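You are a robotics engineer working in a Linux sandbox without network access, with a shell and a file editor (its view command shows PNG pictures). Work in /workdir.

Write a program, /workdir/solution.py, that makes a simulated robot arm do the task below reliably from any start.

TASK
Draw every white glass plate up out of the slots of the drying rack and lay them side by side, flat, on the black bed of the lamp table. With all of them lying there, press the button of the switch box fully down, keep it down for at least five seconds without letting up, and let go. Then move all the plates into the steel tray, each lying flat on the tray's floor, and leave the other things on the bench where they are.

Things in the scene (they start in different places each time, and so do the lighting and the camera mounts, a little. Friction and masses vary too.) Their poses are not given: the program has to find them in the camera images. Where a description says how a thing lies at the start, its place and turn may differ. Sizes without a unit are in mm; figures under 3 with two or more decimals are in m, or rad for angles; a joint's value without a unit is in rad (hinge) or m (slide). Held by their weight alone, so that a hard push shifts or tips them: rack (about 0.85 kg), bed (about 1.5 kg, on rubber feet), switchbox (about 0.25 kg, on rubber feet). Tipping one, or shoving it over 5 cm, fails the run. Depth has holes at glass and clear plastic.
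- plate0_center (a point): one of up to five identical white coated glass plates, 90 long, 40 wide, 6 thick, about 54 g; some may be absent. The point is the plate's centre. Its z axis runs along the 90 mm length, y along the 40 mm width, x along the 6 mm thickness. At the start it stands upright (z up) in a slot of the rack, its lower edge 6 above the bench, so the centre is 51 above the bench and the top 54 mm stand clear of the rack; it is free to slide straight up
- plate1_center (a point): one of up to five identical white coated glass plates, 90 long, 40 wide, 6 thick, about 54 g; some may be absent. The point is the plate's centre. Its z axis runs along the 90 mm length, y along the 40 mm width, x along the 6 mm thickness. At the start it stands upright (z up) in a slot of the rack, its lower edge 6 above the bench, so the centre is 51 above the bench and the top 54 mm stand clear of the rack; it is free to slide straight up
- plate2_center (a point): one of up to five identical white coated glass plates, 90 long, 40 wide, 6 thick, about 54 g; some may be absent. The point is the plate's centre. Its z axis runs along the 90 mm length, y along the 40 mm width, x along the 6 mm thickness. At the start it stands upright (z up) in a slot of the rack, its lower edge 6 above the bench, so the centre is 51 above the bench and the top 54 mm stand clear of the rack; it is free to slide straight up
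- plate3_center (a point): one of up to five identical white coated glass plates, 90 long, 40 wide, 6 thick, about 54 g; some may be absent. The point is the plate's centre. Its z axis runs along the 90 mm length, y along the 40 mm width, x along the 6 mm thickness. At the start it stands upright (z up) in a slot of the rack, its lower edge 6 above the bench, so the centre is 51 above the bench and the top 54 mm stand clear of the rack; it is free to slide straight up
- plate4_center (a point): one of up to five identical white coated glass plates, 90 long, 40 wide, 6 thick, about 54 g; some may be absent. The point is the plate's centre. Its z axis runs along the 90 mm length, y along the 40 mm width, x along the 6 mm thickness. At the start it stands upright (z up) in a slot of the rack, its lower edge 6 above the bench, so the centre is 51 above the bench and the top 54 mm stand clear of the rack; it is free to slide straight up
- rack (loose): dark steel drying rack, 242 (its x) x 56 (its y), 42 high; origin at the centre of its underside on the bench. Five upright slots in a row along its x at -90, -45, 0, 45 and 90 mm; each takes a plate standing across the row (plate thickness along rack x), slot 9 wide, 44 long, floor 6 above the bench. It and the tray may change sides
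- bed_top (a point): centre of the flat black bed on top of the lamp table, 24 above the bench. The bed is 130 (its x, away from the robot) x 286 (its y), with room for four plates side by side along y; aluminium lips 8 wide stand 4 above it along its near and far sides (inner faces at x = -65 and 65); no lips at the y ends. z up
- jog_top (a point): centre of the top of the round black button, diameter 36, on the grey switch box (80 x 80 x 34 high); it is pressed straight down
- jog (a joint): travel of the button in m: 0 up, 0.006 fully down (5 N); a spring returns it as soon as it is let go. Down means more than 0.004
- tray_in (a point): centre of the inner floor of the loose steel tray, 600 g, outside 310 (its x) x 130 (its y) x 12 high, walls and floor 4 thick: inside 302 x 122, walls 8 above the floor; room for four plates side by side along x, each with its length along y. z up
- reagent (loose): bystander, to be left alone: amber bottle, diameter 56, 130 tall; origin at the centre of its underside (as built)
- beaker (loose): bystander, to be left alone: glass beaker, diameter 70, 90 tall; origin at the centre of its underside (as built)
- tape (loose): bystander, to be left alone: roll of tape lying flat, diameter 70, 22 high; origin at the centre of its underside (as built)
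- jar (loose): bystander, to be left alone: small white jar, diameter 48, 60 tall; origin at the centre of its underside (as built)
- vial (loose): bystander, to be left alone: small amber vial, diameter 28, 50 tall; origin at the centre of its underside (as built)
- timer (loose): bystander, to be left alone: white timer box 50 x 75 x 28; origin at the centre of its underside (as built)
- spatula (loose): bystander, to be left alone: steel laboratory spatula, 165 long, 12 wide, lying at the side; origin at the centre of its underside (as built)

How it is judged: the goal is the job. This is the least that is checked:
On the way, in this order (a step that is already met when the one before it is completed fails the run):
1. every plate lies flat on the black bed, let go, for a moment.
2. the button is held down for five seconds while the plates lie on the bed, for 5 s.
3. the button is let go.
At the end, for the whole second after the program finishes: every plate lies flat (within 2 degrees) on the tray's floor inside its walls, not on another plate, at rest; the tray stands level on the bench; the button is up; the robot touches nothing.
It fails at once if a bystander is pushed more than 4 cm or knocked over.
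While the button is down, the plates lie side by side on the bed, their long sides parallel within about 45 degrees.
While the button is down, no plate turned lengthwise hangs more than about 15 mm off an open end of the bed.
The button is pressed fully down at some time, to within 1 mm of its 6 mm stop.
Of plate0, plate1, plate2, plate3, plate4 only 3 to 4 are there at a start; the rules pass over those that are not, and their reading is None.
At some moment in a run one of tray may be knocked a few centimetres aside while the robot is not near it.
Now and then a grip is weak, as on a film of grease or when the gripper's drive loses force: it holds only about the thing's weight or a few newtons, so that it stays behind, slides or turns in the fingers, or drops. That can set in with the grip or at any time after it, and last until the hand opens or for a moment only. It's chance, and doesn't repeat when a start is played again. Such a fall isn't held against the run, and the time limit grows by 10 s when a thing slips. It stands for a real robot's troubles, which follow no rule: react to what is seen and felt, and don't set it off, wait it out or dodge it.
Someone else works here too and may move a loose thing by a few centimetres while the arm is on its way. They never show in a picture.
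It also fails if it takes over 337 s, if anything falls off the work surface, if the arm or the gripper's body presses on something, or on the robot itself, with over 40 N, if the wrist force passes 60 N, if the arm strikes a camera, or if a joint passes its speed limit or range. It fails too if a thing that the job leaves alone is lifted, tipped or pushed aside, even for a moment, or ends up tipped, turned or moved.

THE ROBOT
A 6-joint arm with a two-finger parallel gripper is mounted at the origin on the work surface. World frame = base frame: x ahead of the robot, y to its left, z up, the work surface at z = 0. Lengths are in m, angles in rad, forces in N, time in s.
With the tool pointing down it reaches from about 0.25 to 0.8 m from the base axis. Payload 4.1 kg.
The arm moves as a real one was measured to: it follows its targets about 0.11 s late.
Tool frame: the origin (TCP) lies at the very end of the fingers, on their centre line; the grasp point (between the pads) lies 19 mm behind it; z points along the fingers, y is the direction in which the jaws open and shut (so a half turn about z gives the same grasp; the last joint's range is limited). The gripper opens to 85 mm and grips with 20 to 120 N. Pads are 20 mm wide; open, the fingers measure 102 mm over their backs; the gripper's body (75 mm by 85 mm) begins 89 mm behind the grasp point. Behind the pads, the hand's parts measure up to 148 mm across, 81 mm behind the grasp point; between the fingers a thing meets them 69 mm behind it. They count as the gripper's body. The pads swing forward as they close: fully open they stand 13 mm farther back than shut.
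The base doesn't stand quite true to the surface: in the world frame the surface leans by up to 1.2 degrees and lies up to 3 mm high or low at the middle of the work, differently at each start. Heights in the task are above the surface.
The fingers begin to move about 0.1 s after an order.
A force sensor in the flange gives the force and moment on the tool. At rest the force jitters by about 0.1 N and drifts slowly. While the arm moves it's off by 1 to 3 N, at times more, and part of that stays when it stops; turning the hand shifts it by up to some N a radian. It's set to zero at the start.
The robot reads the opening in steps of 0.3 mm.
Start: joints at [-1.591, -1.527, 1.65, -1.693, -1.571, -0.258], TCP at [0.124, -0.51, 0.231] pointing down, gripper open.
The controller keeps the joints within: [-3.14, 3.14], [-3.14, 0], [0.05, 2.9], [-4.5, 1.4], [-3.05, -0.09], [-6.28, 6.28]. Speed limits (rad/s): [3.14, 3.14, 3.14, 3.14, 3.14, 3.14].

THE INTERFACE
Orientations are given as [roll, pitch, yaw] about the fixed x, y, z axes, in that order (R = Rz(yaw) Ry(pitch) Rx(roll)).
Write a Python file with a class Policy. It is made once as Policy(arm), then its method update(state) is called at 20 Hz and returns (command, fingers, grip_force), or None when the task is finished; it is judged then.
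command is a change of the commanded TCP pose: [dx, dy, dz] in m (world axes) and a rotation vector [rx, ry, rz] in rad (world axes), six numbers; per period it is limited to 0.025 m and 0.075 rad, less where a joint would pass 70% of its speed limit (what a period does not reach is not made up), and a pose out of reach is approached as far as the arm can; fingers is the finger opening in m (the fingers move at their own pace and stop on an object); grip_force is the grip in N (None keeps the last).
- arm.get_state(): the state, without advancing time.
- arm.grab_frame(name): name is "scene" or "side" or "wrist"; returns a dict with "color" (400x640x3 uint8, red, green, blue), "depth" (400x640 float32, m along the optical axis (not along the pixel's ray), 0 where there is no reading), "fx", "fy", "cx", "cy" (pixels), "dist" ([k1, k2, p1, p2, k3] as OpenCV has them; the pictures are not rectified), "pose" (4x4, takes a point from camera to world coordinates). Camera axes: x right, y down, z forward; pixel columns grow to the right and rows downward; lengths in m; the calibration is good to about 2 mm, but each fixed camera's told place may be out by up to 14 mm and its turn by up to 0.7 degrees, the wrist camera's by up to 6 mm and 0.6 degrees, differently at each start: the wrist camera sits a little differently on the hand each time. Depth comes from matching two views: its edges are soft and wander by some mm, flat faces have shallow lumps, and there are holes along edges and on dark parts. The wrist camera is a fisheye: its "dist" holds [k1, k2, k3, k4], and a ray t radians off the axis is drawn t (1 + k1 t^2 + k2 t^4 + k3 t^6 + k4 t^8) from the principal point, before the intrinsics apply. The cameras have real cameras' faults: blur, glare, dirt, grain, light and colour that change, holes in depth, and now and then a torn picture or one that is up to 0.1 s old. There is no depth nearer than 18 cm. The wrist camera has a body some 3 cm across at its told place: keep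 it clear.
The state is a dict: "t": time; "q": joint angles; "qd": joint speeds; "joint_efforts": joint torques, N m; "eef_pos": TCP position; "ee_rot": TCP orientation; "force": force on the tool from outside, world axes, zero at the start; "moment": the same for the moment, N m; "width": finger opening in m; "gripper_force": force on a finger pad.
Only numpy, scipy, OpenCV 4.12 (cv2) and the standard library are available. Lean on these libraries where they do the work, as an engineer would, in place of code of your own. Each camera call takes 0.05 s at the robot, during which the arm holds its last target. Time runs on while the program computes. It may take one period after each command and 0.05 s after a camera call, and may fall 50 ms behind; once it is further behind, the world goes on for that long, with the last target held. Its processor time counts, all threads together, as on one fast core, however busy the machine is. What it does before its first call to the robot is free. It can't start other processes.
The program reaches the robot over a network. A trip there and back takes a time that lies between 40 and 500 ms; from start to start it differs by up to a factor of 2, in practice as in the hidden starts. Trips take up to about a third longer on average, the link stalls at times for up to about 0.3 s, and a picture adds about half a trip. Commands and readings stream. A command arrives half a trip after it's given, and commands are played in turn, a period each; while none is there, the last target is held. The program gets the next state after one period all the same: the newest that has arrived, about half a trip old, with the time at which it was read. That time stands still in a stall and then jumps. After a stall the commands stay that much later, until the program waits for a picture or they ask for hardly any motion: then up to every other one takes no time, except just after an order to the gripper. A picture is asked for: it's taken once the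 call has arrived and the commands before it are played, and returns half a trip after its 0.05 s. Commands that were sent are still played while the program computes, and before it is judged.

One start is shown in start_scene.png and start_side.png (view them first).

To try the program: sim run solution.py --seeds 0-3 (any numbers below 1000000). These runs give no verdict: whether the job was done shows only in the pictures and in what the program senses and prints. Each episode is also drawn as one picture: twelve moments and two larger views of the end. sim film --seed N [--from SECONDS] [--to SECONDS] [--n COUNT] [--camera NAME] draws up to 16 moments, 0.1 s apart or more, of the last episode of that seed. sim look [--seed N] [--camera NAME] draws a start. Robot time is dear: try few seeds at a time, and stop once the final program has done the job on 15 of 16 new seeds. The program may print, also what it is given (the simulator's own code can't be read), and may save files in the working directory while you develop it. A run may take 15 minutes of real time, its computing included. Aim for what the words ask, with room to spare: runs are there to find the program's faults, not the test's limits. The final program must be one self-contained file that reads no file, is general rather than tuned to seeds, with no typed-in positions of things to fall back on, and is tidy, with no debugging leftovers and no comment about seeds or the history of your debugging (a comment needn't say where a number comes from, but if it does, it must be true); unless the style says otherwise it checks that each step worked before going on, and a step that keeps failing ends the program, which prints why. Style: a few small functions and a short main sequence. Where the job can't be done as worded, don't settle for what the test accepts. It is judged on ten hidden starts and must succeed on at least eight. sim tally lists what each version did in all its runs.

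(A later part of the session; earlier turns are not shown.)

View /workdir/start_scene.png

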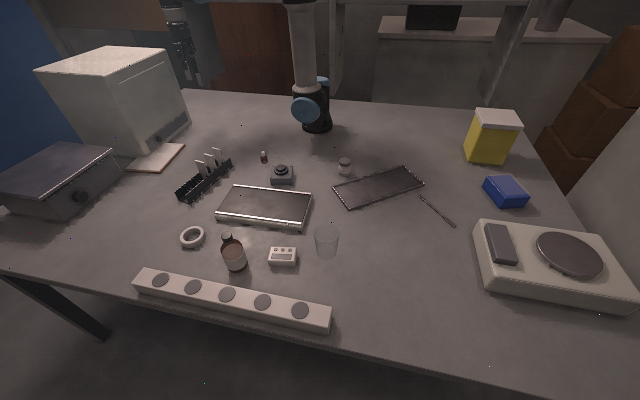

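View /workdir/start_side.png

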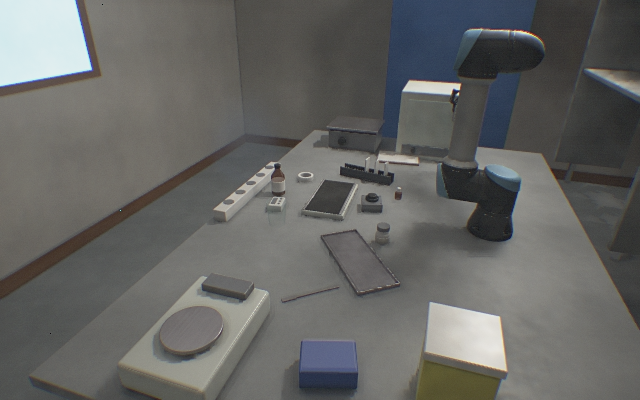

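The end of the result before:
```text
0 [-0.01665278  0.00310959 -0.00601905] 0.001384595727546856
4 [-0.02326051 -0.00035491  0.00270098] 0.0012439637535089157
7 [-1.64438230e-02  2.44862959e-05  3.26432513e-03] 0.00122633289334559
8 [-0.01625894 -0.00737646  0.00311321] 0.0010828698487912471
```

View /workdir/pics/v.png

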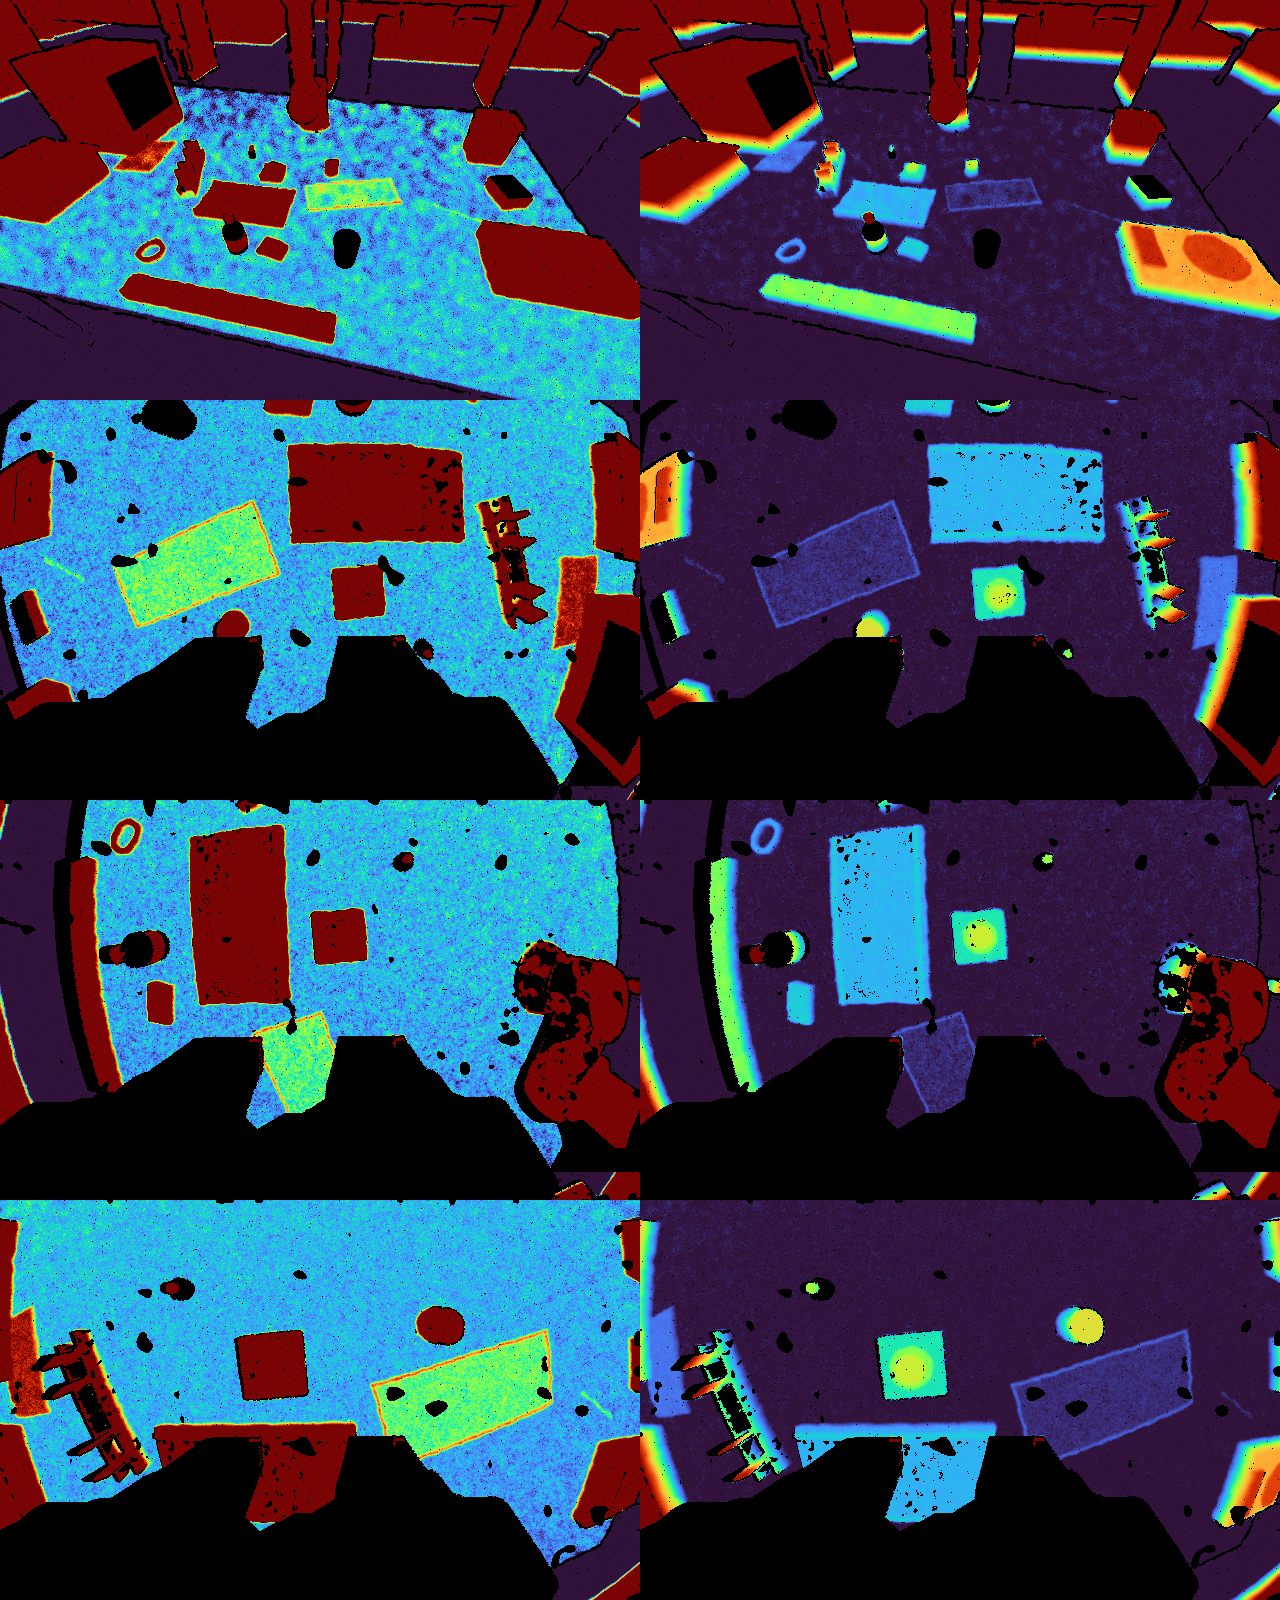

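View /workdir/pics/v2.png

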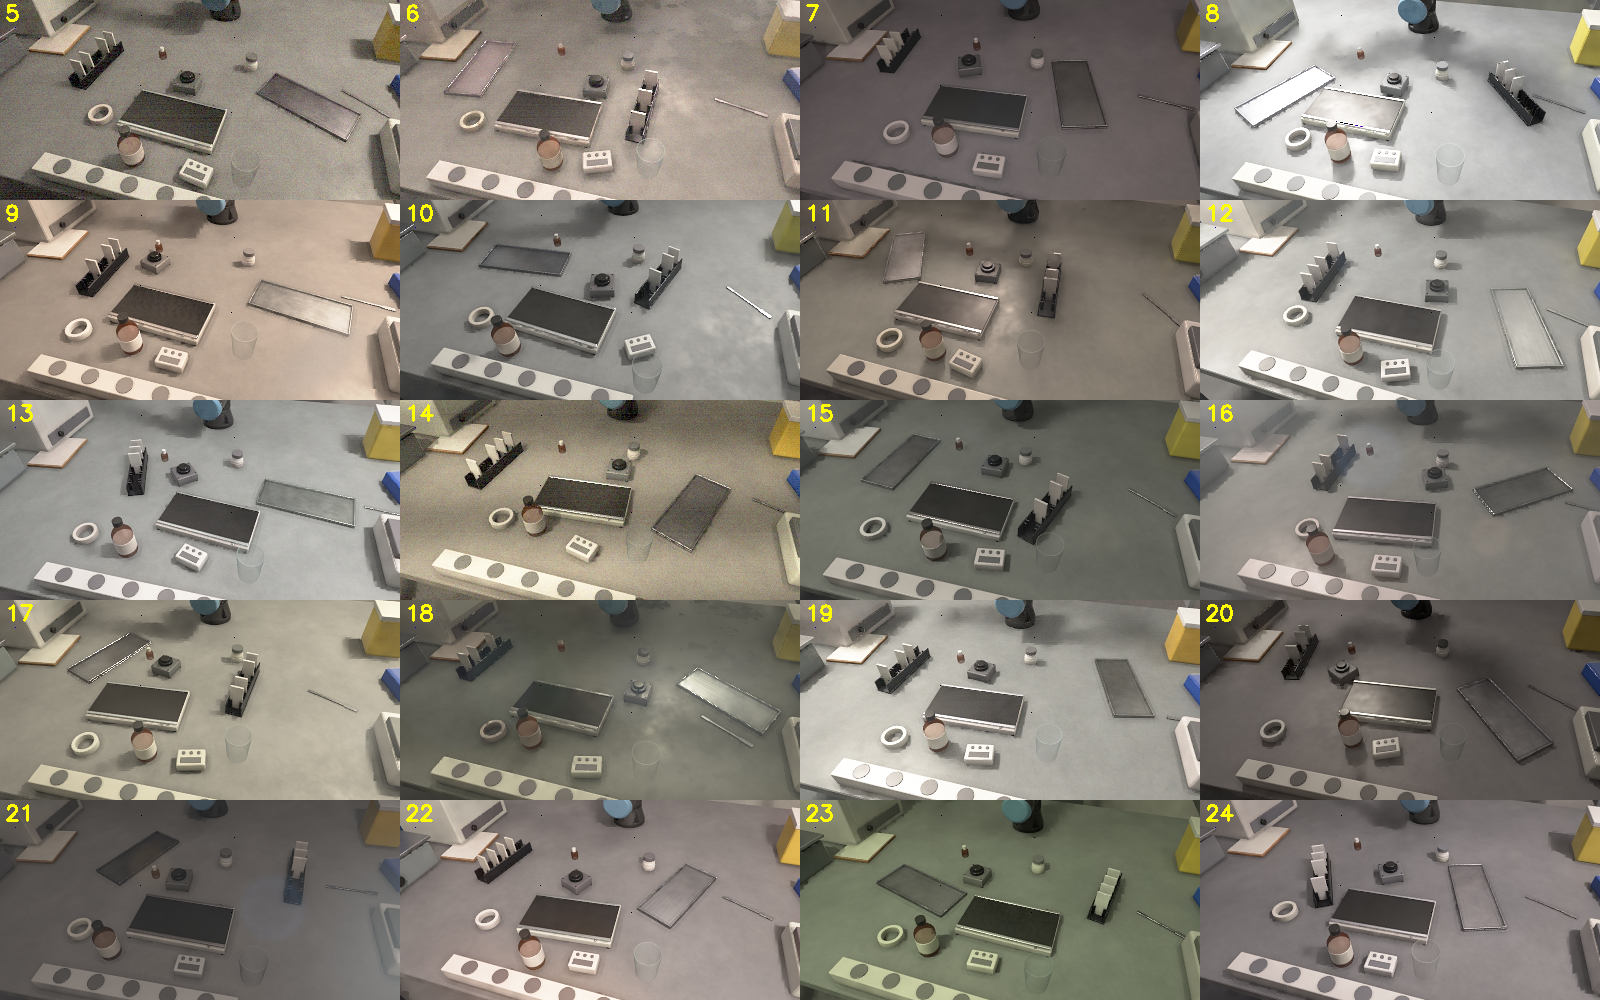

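```bash
cd /workdir; cat > dev/ex2.py <<'E'
import numpy as np, pickle, time, os
from scipy.spatial.transform import Rotation as Rot
def R(p): return Rot.from_euler('xyz',p[3:])
class Policy:
    def __init__(s, arm):
        s.arm=arm; s.st=arm.get_state(); s.g=s.main(); s.w=0.085
        s.p=np.r_[s.st['eef_pos'],s.st['ee_rot']]; s.p[3]%=2*np.pi; s.log=[]; s.fr=[]
    def update(s, st):
        s.st=st; s.log.append((dict(st),s.p.copy()))
        return next(s.g,None)
    def move(s,p,v=0.4,w=1.3):
        p0=s.p.copy(); d=np.array(p)-p0
        n=int(max(np.linalg.norm(d[:3])/v,np.linalg.norm(d[3:])/w,0.3)*1.5*20); u=np.linspace(0,1,n+1); u=u*u*(3-2*u)
        for k in u[1:]:
            q=p0+d*k; c=np.r_[q[:3]-s.p[:3],(R(q)*R(s.p).inv()).as_rotvec()]; s.p=q
            yield c,s.w,40
    def wait(s,n):
        for i in range(n): yield np.zeros(6),s.w,40
    def snap(s,c='wrist'):
        yield from s.wait(7); t=s.st['t']
        f=s.arm.grab_frame(c); yield from s.wait(1); f['st']=dict(s.st); f['cam']=c; s.fr.append(f)
        print(c,round(t,2),round(s.st['t'],2),np.round(s.st['q'],2),np.round(s.st['eef_pos']-s.p[:3],4),np.round(s.st['force'],1))
    def look(s,t,yaw,pitch,d):
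        p=np.r_[t,np.pi,pitch,yaw]; p[:3]-=R(p).apply([0.079,-0.01,-0.189+d])
        yield from s.move(p); yield from s.snap()
    def main(s):
        yield from s.snap('scene')
        yield from s.look([.5,-.2,0],-1.4,0,.52)
        yield from s.look([.53,0,0],0,0,.52)
        yield from s.look([.5,.2,0],1.4,0,.52)
        yield from s.look([.5,0,0],1.4,.5,.48)
        yield from s.look([.53,0,0],0,.5,.48)
        yield from s.look([.53,0,0],0,0,.36)
        pickle.dump((s.fr,s.log),open('/workdir/data/ex2_%d.pkl'%time.time_ns(),'wb'))
E
time sim run dev/ex2.py --seeds 5,7,8,14,20,21; ls data
```

```text
seed 5: ran (13.92 s)
  peaks (forces smoothed over 0.04 s; joint_speed as a share of its limit): {'wrist_N': 2.66, 'joint_speed': 0.7}
  printed:
    scene 0.29 0.58 [-1.59 -1.53  1.65 -1.69 -1.57 -0.26] [0. 0. 0.] [ 0.3 -0.1 -0.1]
    wrist 2.88 3.17 [-0.53 -1.61  1.47 -1.44 -1.57  0.87] [ 0. -0.  0.] [ 0.2 -0.3 -0. ]
    wrist 5.12 5.46 [-0.32 -1.71  1.56 -1.43 -1.57 -0.32] [0. 0. 0.] [-0.8 -2.6  0.6]
    wrist 7.4 7.7 [-0.03 -1.56  1.43 -1.44 -1.57 -1.43] [ 0. -0.  0.] [ 0.5 -5.9 -0.5]
    wrist 8.61 8.91 [ 0.14 -1.38  1.38 -1.4  -2.04 -1.22] [ 0.  0. -0.] [ 1.1 -2.4  1. ]
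    wrist 10.86 11.15 [-0.19 -0.86  0.54 -0.75 -1.66 -0.17] [ 0. -0.  0.] [ 1.2 -2.8  1.1]
    wrist 12.2 12.48 [-0.29 -1.57  1.78 -1.7  -1.59 -0.29] [ 0.0254 -0.0005  0.0208] [-0.8 -3.   0.3]
seed 7: ran (13.82 s)
  peaks (forces smoothed over 0.04 s; joint_speed as a share of its limit): {'wrist_N': 3.67, 'joint_speed': 0.69}
  printed:
    scene 0.3 0.57 [-1.59 -1.53  1.65 -1.69 -1.57 -0.26] [-0. -0.  0.] [-0.2  0.1  0.3]
    wrist 2.88 3.14 [-0.53 -1.61  1.47 -1.44 -1.57  0.87] [ 0. -0. -0.] [0.2 0.2 0.3]
    wrist 5.09 5.38 [-0.32 -1.71  1.56 -1.43 -1.57 -0.32] [ 0. -0.  0.] [-3.   0.4  0.6]
    wrist 7.33 7.61 [-0.03 -1.56  1.43 -1.44 -1.57 -1.43] [ 0. -0.  0.] [-4.8 -1.1  0.6]
    wrist 8.51 8.8 [ 0.14 -1.38  1.38 -1.4  -2.04 -1.22] [ 0.  0. -0.] [-4.4 -0.6  0.1]
    wrist 10.74 11.01 [-0.19 -0.86  0.54 -0.75 -1.66 -0.17] [ 0. -0.  0.] [-1.7  1.2  0.3]
    wrist 12.06 12.4 [-0.29 -1.57  1.78 -1.7  -1.59 -0.29] [ 0.0254 -0.0006  0.0208] [-2.1  0.9  0.3]
seed 8: ran (13.32 s)
  peaks (forces smoothed over 0.04 s; joint_speed as a share of its limit): {'wrist_N': 2.66, 'joint_speed': 0.7}
  printed:
    scene 0.32 0.53 [-1.59 -1.53  1.65 -1.69 -1.57 -0.26] [ 0.  0. -0.] [ 0.1 -0.1 -0.2]
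    wrist 2.83 3.04 [-0.53 -1.61  1.47 -1.44 -1.57  0.87] [ 0.  0. -0.] [-0.3 -0.2  0. ]
    wrist 4.99 5.21 [-0.32 -1.71  1.56 -1.43 -1.57 -0.32] [-0.  0. -0.] [ 6.5  0.5 -0.2]
    wrist 7.16 7.38 [-0.03 -1.56  1.43 -1.44 -1.57 -1.43] [ 0.  0. -0.] [ 6.8  7.6 -0.4]
    wrist 8.28 8.49 [ 0.14 -1.38  1.38 -1.4  -2.04 -1.22] [ 0.  0. -0.] [ 7.4  8.1 -2.1]
    wrist 10.44 10.68 [-0.19 -0.86  0.54 -0.75 -1.66 -0.17] [ 0. -0. -0.] [ 6.7  0.8 -1.6]
    wrist 11.73 11.95 [-0.29 -1.57  1.78 -1.7  -1.59 -0.29] [ 0.0254 -0.0005  0.0208] [6.7 0.6 0.1]
seed 14: ran (13.58 s)
  peaks (forces smoothed over 0.04 s; joint_speed as a share of its limit): {'wrist_N': 2.65, 'joint_speed': 0.7}
  printed:
    scene 0.3 0.56 [-1.59 -1.53  1.65 -1.69 -1.57 -0.26] [-0.  0. -0.] [0.2 0.1 0.1]
    wrist 2.86 3.11 [-0.53 -1.61  1.47 -1.44 -1.57  0.87] [-0.  0. -0.] [-0.7 -0.3 -0.7]
    wrist 5.06 5.32 [-0.32 -1.71  1.56 -1.43 -1.57 -0.32] [-0.  0. -0.] [0.7 0.3 0.1]
    wrist 7.27 7.52 [-0.03 -1.56  1.43 -1.44 -1.57 -1.43] [0. 0. 0.] [ 0.4 -0.1 -0.2]
    wrist 8.42 8.68 [ 0.14 -1.38  1.38 -1.4  -2.04 -1.22] [ 0.  0. -0.] [-0.6  1.3  0.7]
    wrist 10.62 10.88 [-0.19 -0.86  0.54 -0.75 -1.66 -0.17] [-0. -0. -0.] [-0.4  0.8 -0.2]
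    wrist 11.93 12.18 [-0.29 -1.57  1.78 -1.7  -1.59 -0.29] [ 0.0254 -0.0005  0.0208] [ 0.6  0.8 -0.5]
seed 20: ran (13.48 s)
  peaks (forces smoothed over 0.04 s; joint_speed as a share of its limit): {'wrist_N': 2.66, 'joint_speed': 0.7}; upsets: ['bed was moved 26 mm at 11.3 s']
  printed:
    scene 0.31 0.55 [-1.59 -1.53  1.65 -1.69 -1.57 -0.26] [0. 0. 0.] [-0.1 -0.2 -0.1]
    wrist 2.85 3.09 [-0.53 -1.61  1.47 -1.44 -1.57  0.87] [ 0. -0.  0.] [ 0.7 -0.   0.3]
    wrist 5.04 5.28 [-0.32 -1.71  1.56 -1.43 -1.57 -0.32] [ 0. -0.  0.] [-3.8 -4.9  0.4]
    wrist 7.23 7.47 [-0.03 -1.56  1.43 -1.44 -1.57 -1.43] [ 0. -0.  0.] [ -0.3 -10.    0.5]
    wrist 8.38 8.61 [ 0.14 -1.38  1.38 -1.4  -2.04 -1.22] [ 0.  0. -0.] [-0.  -7.6  2.1]
    wrist 10.56 10.8 [-0.19 -0.86  0.54 -0.75 -1.66 -0.17] [ 0. -0.  0.] [-2.6 -3.9  2.2]
    wrist 11.85 12.08 [-0.29 -1.57  1.78 -1.7  -1.59 -0.29] [ 0.0254 -0.0005  0.0208] [-4.  -4.5  0.9]
seed 21: ran (13.46 s)
  peaks (forces smoothed over 0.04 s; joint_speed as a share of its limit): {'wrist_N': 2.66, 'joint_speed': 0.7}
  printed:
    scene 0.31 0.55 [-1.59 -1.53  1.65 -1.69 -1.57 -0.26] [0. 0. 0.] [-0.1  0.   0.2]
    wrist 2.85 3.09 [-0.53 -1.61  1.47 -1.44 -1.57  0.87] [ 0. -0.  0.] [ 0.1 -0.3  0.1]
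    wrist 5.04 5.28 [-0.32 -1.71  1.56 -1.43 -1.57 -0.32] [0. 0. 0.] [-0.8  0.6  0.3]
    wrist 7.22 7.47 [-0.03 -1.56  1.43 -1.44 -1.57 -1.43] [ 0. -0.  0.] [-0.8 -1.7  0.3]
    wrist 8.37 8.61 [ 0.14 -1.38  1.38 -1.4  -2.04 -1.22] [ 0.  0. -0.] [-2.2 -1.8  0.6]
    wrist 10.56 10.79 [-0.19 -0.86  0.54 -0.75 -1.66 -0.17] [ 0. -0.  0.] [-1.8  0.6  0.5]
    wrist 11.84 12.07 [-0.29 -1.57  1.78 -1.7  -1.59 -0.29] [ 0.0254 -0.0005  0.0208] [-0.9  0.3  0.8]
seed 5 drawn, picture: /workdir/pics/film_7_5.png
seed 7 drawn, picture: /workdir/pics/film_7_7.png
seed 8 drawn, picture: /workdir/pics/film_7_8.png
seed 14 drawn, picture: /workdir/pics/film_7_14.png
seed 20 drawn, picture: /workdir/pics/film_7_20.png
seed 21 drawn, picture: /workdir/pics/film_7_21.png
6 run
ex1_0.pkl
ex2_1799224920823434909.pkl
ex2_1799224921784905430.pkl
ex2_1799224921858456300.pkl
ex2_1799224921968184314.pkl
ex2_1799224949649621803.pkl
ex2_1799224951455362866.pkl

real	1m21.186s
user	0m0.047s
sys	0m0.015s
```

```bash
cd /workdir; cat > dev/c.py <<'E'
import pickle,cv2,numpy as np,glob
from scipy.spatial.transform import Rotation as Rot
files=sorted(glob.glob('/workdir/data/ex2*'))
def rays(f,uv):
    K=np.array([[f['fx'],0,f['cx']],[0,f['fy'],f['cy']],[0,0,1]])
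    n=(cv2.fisheye.undistortPoints(uv.reshape(-1,1,2),K,f['dist']) if f['cam']=='wrist' else cv2.undistortPoints(uv.reshape(-1,1,2),K,f['dist'])).reshape(uv.shape)
    return np.concatenate([n,np.ones(n.shape[:-1]+(1,))],-1)
UV=np.dstack(np.meshgrid(np.arange(640.),np.arange(400.)))
def cloud(f):
    P=rays(f,UV)*f['depth'][...,None]
    return P@f['pose'][:3,:3].T+f['pose'][:3,3]
def flat(f):
    P=cloud(f); m=(f['depth']>0)&(abs(P[...,2])<.02)&(P[...,0]>.2)&(P[...,0]<.75)&(abs(P[...,1])<.45)
    A=np.dstack([P[...,0]-.5,P[...,1],np.ones((400,640))])
    for t in(.01,.005,.003,.003):
        c=np.linalg.lstsq(A[m],P[...,2][m],rcond=None)[0]; h=P[...,2]-A@c; m&=abs(h)<t
    return P,h,c,h[m].std()
def cm(h,lo,hi,ok):
    dd=cv2.applyColorMap(np.clip((h-lo)/(hi-lo)*255,0,255).astype('u1'),cv2.COLORMAP_TURBO); dd[~ok]=0; return dd
E
python3 - <<'E'
import sys; sys.path.insert(0,'dev')
from c import *
rows=[]
for fn in files:
    fr,log=pickle.load(open(fn,'rb'))
    for f in fr[1:]:
        P,h,c,s=flat(f); print(np.round(c*1000,1),round(s*1000,2),end=' | ')
    print()
    f=fr[2];P,h,c,s=flat(f)
    rows.append(np.hstack([f['color'][:260,:,::-1],cm(h,-.005,.015,f['depth']>0)[:260],cm(h,0.015,.06,f['depth']>0)[:260]]))
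    T=np.eye(4);T[:3,:3]=Rot.from_euler('xyz',f['st']['ee_rot']).as_matrix();T[:3,3]=f['st']['eef_pos']
    print(np.round(np.linalg.inv(T)@f['pose'],4)[:3].ravel(),f['fx'],f['cx'],f['cy'])
cv2.imwrite('pics/v.png',np.vstack(rows))
E
```

View /workdir/pics/v.png

```text
[ 3.1 19.3  0.5] 1.23 | [-0.3 13.2  0. ] 1.29 | [7.3 7.6 1.6] 1.32 | [5.2 6.6 1.4] 1.17 | [ 0.9 15.3  1.1] 1.24 | [-0.7 13.5  0.2] 1.07 | 
[ 6.000e-04 -9.655e-01 -2.604e-01  7.880e-02  1.000e+00  9.000e-04
 -8.000e-04 -9.900e-03  1.000e-03 -2.604e-01  9.655e-01 -1.890e-01] 298.56 316.316 200.844
[ 10.9 -11.4   1.6] 1.22 | [ 8.6 -4.2  2.3] 1.27 | [ 4.2 -4.6  2. ] 1.41 | [ 4.4 -9.1  3.6] 1.17 | [ 9.4 -5.7  3.1] 1.25 | [ 8.9 -4.5  2.3] 1.07 | 
[ 6.000e-04 -9.655e-01 -2.604e-01  7.880e-02  1.000e+00  9.000e-04
 -8.000e-04 -9.900e-03  1.000e-03 -2.604e-01  9.655e-01 -1.890e-01] 298.56 316.316 200.844
[-11.5  -6.6   0.7] 1.4 | [-10.5 -10.7   1. ] 1.3 | [-5.8 -7.9  1.7] 1.23 | [-1.9 -9.6  2.6] 1.17 | [ -9.6 -13.3   2.1] 1.24 | [ -9.7 -11.5   1.5] 1.12 | 
[ 6.000e-04 -9.655e-01 -2.604e-01  7.880e-02  1.000e+00  9.000e-04
 -8.000e-04 -9.900e-03  1.000e-03 -2.604e-01  9.655e-01 -1.890e-01] 298.56 316.316 200.844
[-4.  13.9 -5.8] 1.24 | [-3.6 14.3 -5.3] 1.24 | [-3.1 14.7 -5. ] 1.27 | [ 1.4 12.7 -6.3] 1.16 | [-1.8 11.5 -6.9] 1.19 | [-3.4 13.6 -5.7] 0.97 | 
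[ 6.000e-04 -9.655e-01 -2.604e-01  7.880e-02  1.000e+00  9.000e-04
 -8.000e-04 -9.900e-03  1.000e-03 -2.604e-01  9.655e-01 -1.890e-01] 298.56 316.316 200.844
[11.1 -8.2  5.5] 1.22 | [  2.5 -10.4   4.6] 1.25 | [  4.8 -19.6   5.9] 1.29 | [  5.2 -22.    5.6] 1.15 | [  4.  -10.7   5.3] 1.2 | [  3.  -10.6   4.7] 1.0 | 
[ 6.000e-04 -9.655e-01 -2.604e-01  7.880e-02  1.000e+00  9.000e-04
 -8.000e-04 -1.000e-02  1.000e-03 -2.604e-01  9.655e-01 -1.890e-01] 298.56 316.316 200.844
[-28.  -14.    4.5] 1.31 | [-20.7 -17.5   5. ] 1.23 | [-15.5 -12.9   5.6] 1.22 | [-16.5 -15.5   4.8] 1.22 | [-19.9 -17.2   4. ] 1.2 | [-20.8 -17.7   5.1] 0.99 | 
[ 6.000e-04 -9.655e-01 -2.604e-01  7.880e-02  1.000e+00  8.000e-04
 -8.000e-04 -9.900e-03  1.000e-03 -2.604e-01  9.655e-01 -1.890e-01] 298.56 316.316 200.844
```

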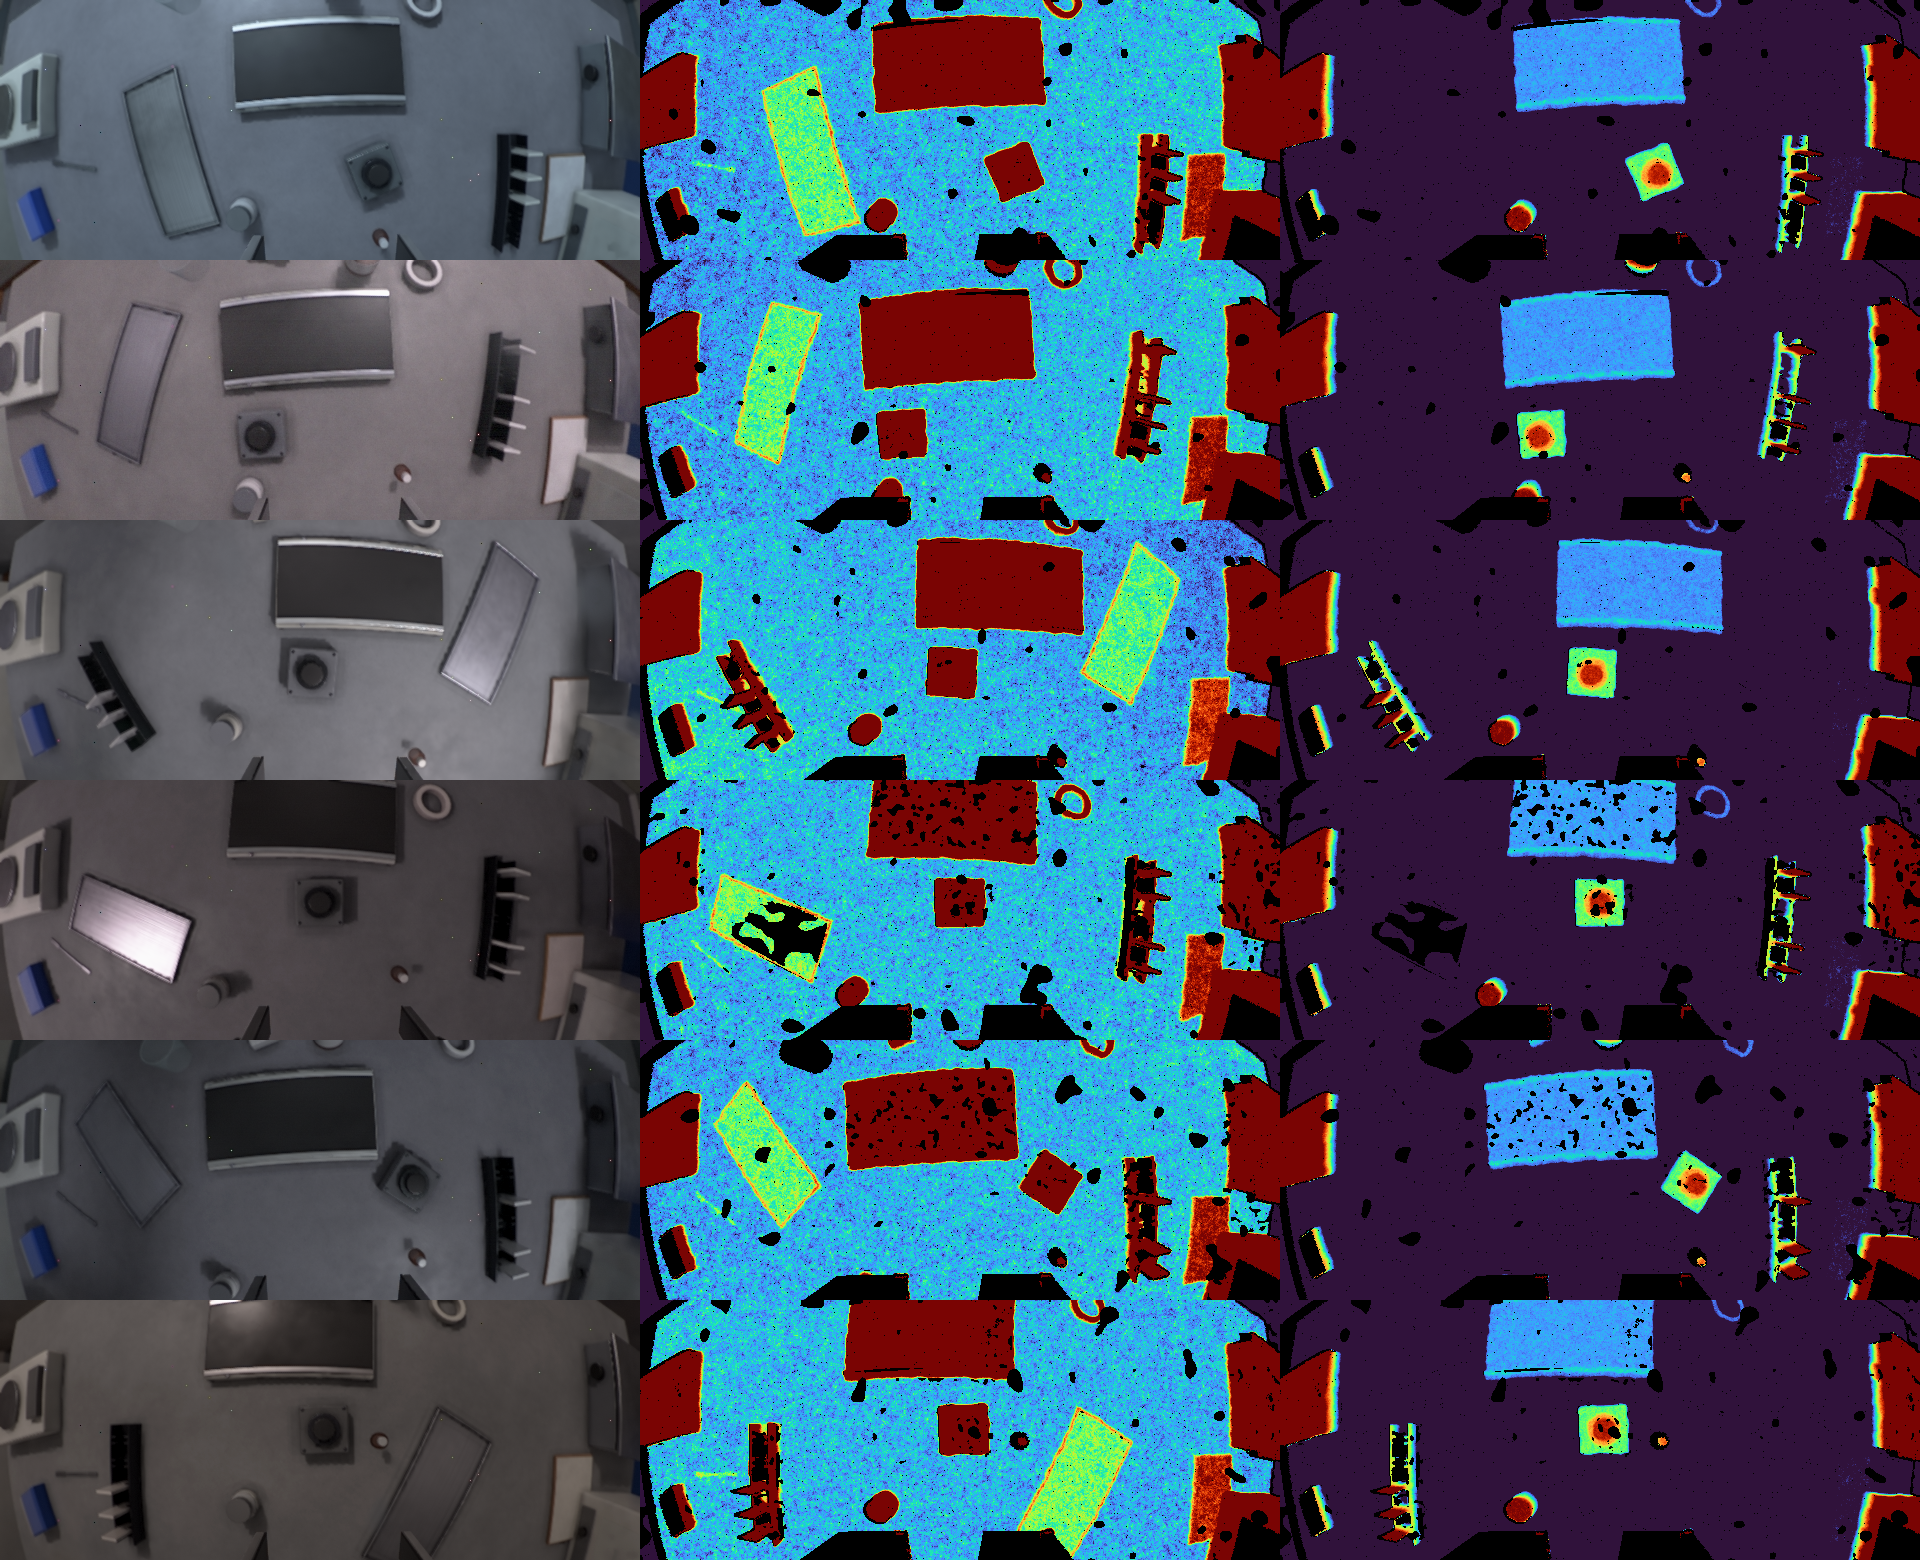

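```bash
cd /workdir; cat > dev/cal.py <<'E'
import sys,time; sys.path.insert(0,'dev')
from c import *
from scipy.optimize import least_squares
from itertools import combinations
def feats(f):
    g=cv2.cvtColor(f['color'],cv2.COLOR_RGB2GRAY); g=cv2.medianBlur(g,3); g=np.clip(np.sqrt(g/np.median(g))*110,0,255).astype('u1')
    m=cv2.erode((cv2.medianBlur(f['depth'],5)>0).astype('u1'),np.ones((1,1)))
    k,d=cv2.SIFT_create(600,contrastThreshold=0.01,enable_precise_upscale=True).detectAndCompute(g,m)
    uv=np.array([x.pt for x in k]); z=cv2.medianBlur(f['depth'],5)[uv[:,1].round().astype(int),uv[:,0].round().astype(int)]
    return rays(f,uv)*z[:,None],d
def corr(x):
    T=np.eye(4);T[:3,:3]=Rot.from_rotvec(x[3:6]).as_matrix();T[:3,3]=x[:3];return T
ap=lambda T,P:P@T[:3,:3].T+T[:3,3]
def calib(fr,scale=False,wp=.3):
    F=[feats(f) for f in fr]; M=[]
    for i,j in combinations(range(len(fr)),2):
        ms=cv2.BFMatcher(crossCheck=True).match(F[i][1],F[j][1]); a=F[i][0][[m.queryIdx for m in ms]]; b=F[j][0][[m.trainIdx for m in ms]]
        ok=(np.linalg.norm(ap(fr[i]['pose'],a)-ap(fr[j]['pose'],b),axis=1)<.02)&(a[:,2]<.7)&(b[:,2]<.7)
        M.append((i,j,a[ok],b[ok]))
    G=[]
    for f in fr:
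        P,h,c,s=flat(f); m=(abs(h)<.003)&(f['depth']>0)&(abs(UV[...,0]-320)<200); Q=(rays(f,UV)*f['depth'][...,None])[m]; G.append(Q[::len(Q)//600])
    def res(x,parts=False):
        T=[f['pose']@corr(x) for f in fr]; s=1+x[9]*scale
        r=np.concatenate([ap(T[i],a*s)-ap(T[j],b*s) for i,j,a,b in M])
        p=np.concatenate([ap(t,g*s) for t,g in zip(T,G)]); p=p[:,2]-x[6]*(p[:,0]-.5)-x[7]*p[:,1]-x[8]
        if parts: return r,p
        return np.r_[r.ravel(),p*wp,x[:3]*.3,x[3:6]*.1,x[9]*.1]
    x=least_squares(res,np.zeros(10),loss='soft_l1',f_scale=.001).x
    x=least_squares(res,x,loss='cauchy',f_scale=.0015).x
    r,p=res(x,True)
    return x,[len(m[2]) for m in M],np.median(abs(r),0),p.std()
if __name__=='__main__':
  np.set_printoptions(linewidth=200,suppress=True,precision=1)
  for fn in files:
    fr,log=pickle.load(open(fn,'rb'))
    for idx,sc in(([1,2,3,4,5,6],1),([1,2,3,4,5,6],0),([1,2,3,4],0),([1,2,3,5],0),([1,2,3],0)):
        t=time.time();x,n,r,p=calib([fr[i] for i in idx],sc)
        print(idx,x*1000,'tip',(ap(corr(x),np.array([.01,.027,.203]))-[.01,.027,.203])*1000,sum(n),r*1000,round(p*1000,2),round(time.time()-t,1))
    print()
E
python3 dev/cal.py
```

```text
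[1, 2, 3, 4, 5, 6] [ 1.3  0.6  1.7  6.9 -2.9  1.8  6.5 14.7 -1.8  0.6] tip [ 0.6 -0.7  1.9] 276 [1.8 1.9 1.1] 1.29 2.1
[1, 2, 3, 4, 5, 6] [ 1.2  0.7  1.8  6.9 -2.9  1.7  6.5 14.7 -1.6  0. ] tip [ 0.6 -0.7  2. ] 276 [1.8 1.9 1.1] 1.29 2.1
[1, 2, 3, 4] [ 0.9  0.4  1.9  6.5 -2.3  0.1  5.9 14.4 -1.8  0. ] tip [ 0.4 -0.9  2.1] 109 [1.1 1.4 0.9] 1.35 1.2
[1, 2, 3, 5] [ 1.8  1.6 -1.1  6.5 -3.5  3.8  6.6 14.6  1.3  0. ] tip [ 1.   0.3 -0.9] 83 [3.2 3.  1. ] 1.29 1.0
[1, 2, 3] [ 1.3  1.2  0.3  6.5 -2.9  1.8  6.4 14.7 -0.2  0. ] tip [ 0.6 -0.1  0.5] 32 [0.9 2.4 0.6] 1.3 0.8

[1, 2, 3, 4, 5, 6] [-3.  -3.3  1.5 -1.7  4.8 -2.6  6.3 -9.1 -0.6  1.4] tip [-2.  -3.   1.4] 239 [2.1 2.5 1.1] 1.27 1.6
[1, 2, 3, 4, 5, 6] [-3.  -3.2  1.8 -1.7  4.9 -2.6  6.3 -9.1 -0.2  0. ] tip [-2.  -2.9  1.7] 239 [2.  2.5 1.2] 1.28 1.7
[1, 2, 3, 4] [-3.4 -3.2  1.3 -1.7  5.4 -4.3  5.9 -9.2  0.3  0. ] tip [-2.2 -2.9  1.2] 101 [1.6 1.9 0.9] 1.32 0.8
[1, 2, 3, 5] [-2.7 -3.4  1.9 -2.3  4.2 -1.4  6.2 -8.7 -0.4  0. ] tip [-1.9 -3.   1.8] 71 [2.1 3.8 1.1] 1.28 0.8
[1, 2, 3] [-1.5 -2.2 -0.5 -2.4  2.5  5.2  6.1 -8.6  2.2  0. ] tip [-1.1 -1.6 -0.6] 39 [1.7 3.4 0.7] 1.28 0.6

[1, 2, 3, 4, 5, 6] [ 1.1 -2.2  1.6  1.8 -1.9 -8.9 -9.3 -5.3 -0.3 -1.6] tip [ 0.9 -2.7  1.7] 266 [1.6 2.1 1. ] 1.28 1.3
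[1, 2, 3, 4, 5, 6] [ 1.1 -2.3  1.2  1.8 -1.9 -8.9 -9.2 -5.3 -0.7  0. ] tip [ 1.  -2.7  1.2] 266 [1.6 2.1 1. ] 1.28 1.3
[1, 2, 3, 4] [ 1.2 -2.3  0.6  1.9 -2.  -9.6 -9.5 -5.4 -0.2  0. ] tip [ 1.1 -2.8  0.7] 103 [1.2 2.  1. ] 1.32 1.0
[1, 2, 3, 5] [ 1.7 -2.7  1.5  1.3 -2.9 -7.6 -9.4 -4.9 -1.2  0. ] tip [ 1.3 -3.   1.6] 68 [1.8 2.1 1. ] 1.33 1.2
[1, 2, 3] [ 3.  -1.3 -0.3  1.7 -4.4 -1.5 -9.5 -5.1  0.9  0. ] tip [ 2.1 -1.6 -0.2] 27 [1.  2.7 0.9] 1.35 0.9

[1, 2, 3, 4, 5, 6] [-2.4  4.  -0.7 -0.4  0.8 -8.1 -3.9 15.4 -3.6 -0. ] tip [-2.   4.  -0.7] 189 [1.4 2.  1.1] 1.27 1.9
[1, 2, 3, 4, 5, 6] [-2.4  4.  -0.7 -0.4  0.8 -8.1 -3.9 15.4 -3.6  0. ] tip [-2.   4.  -0.7] 189 [1.4 2.  1.1] 1.27 1.9
[1, 2, 3, 4] [-2.7  4.2 -1.4 -0.2  1.3 -9.9 -4.3 15.3 -2.8  0. ] tip [-2.2  4.2 -1.4] 92 [0.9 1.8 1. ] 1.33 0.9
[1, 2, 3, 5] [-2.3  4.1  0.8 -0.1  0.5 -7.4 -3.6 15.7 -5.1  0. ] tip [-1.9  4.   0.8] 62 [1.3 2.6 0.9] 1.3 1.1
[1, 2, 3] [ -8.4   4.6   0.7  -0.    8.8 -37.7  -4.3  15.4  -4.9   0. ] tip [-5.6  4.2  0.6] 36 [0.6 2.  0.8] 1.3 0.7

[1, 2, 3, 4, 5, 6] [ -1.7   0.5   2.6   6.3   3.7  -0.5   9.  -14.3   1.1   2.2] tip [-1.  -0.7  2.7] 209 [1.7 2.  1.2] 1.24 1.6
[1, 2, 3, 4, 5, 6] [ -1.8   0.8   3.    6.3   3.9  -0.7   8.9 -14.3   1.9   0. ] tip [-1.  -0.5  3.1] 209 [1.7 2.  1.2] 1.24 1.7
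[1, 2, 3, 4] [ -2.    1.2   2.2   6.6   4.   -2.2   8.6 -14.2   2.8   0. ] tip [-1.1 -0.2  2.3] 97 [1.1 1.6 1.1] 1.29 1.4
[1, 2, 3, 5] [ -1.6   0.6   4.1   6.2   3.6  -0.3   9.  -14.1   0.7   0. ] tip [-0.8 -0.7  4.2] 61 [2.5 2.1 1. ] 1.25 1.3
[1, 2, 3] [ -0.7   1.8   0.4   6.3   2.3   4.6   8.8 -14.    4.4   0. ] tip [-0.3  0.6  0.6] 29 [1.5 1.2 0.5] 1.25 1.0

[1, 2, 3, 4, 5, 6] [  0.    1.1   2.4  -0.6  -5.9  -2.7 -21.2 -11.6   4.1  -2. ] tip [-1.1  1.2  2.5] 217 [1.7 1.9 1.1] 1.27 1.6
[1, 2, 3, 4, 5, 6] [  0.1   1.    2.1  -0.5  -6.   -2.7 -21.2 -11.6   3.4   0. ] tip [-1.1  1.1  2.2] 217 [1.8 1.9 1.1] 1.27 1.2
[1, 2, 3, 4] [ -0.2   0.9   2.   -0.5  -5.3  -4.6 -21.5 -11.7   3.6   0. ] tip [-1.1  1.   2. ] 101 [1.3 1.9 1.2] 1.32 0.8
[1, 2, 3, 5] [  0.4   1.8   0.8  -0.5  -6.3  -0.8 -21.2 -11.5   4.8   0. ] tip [-0.8  1.9  0.9] 69 [1.9 2.2 1.1] 1.29 0.8
[1, 2, 3] [  1.7   2.1   0.5  -0.4  -8.2   6.3 -21.4 -11.1   5.1   0. ] tip [-0.1  2.3  0.6] 41 [1.5 2.1 0.8] 1.3 0.7
```

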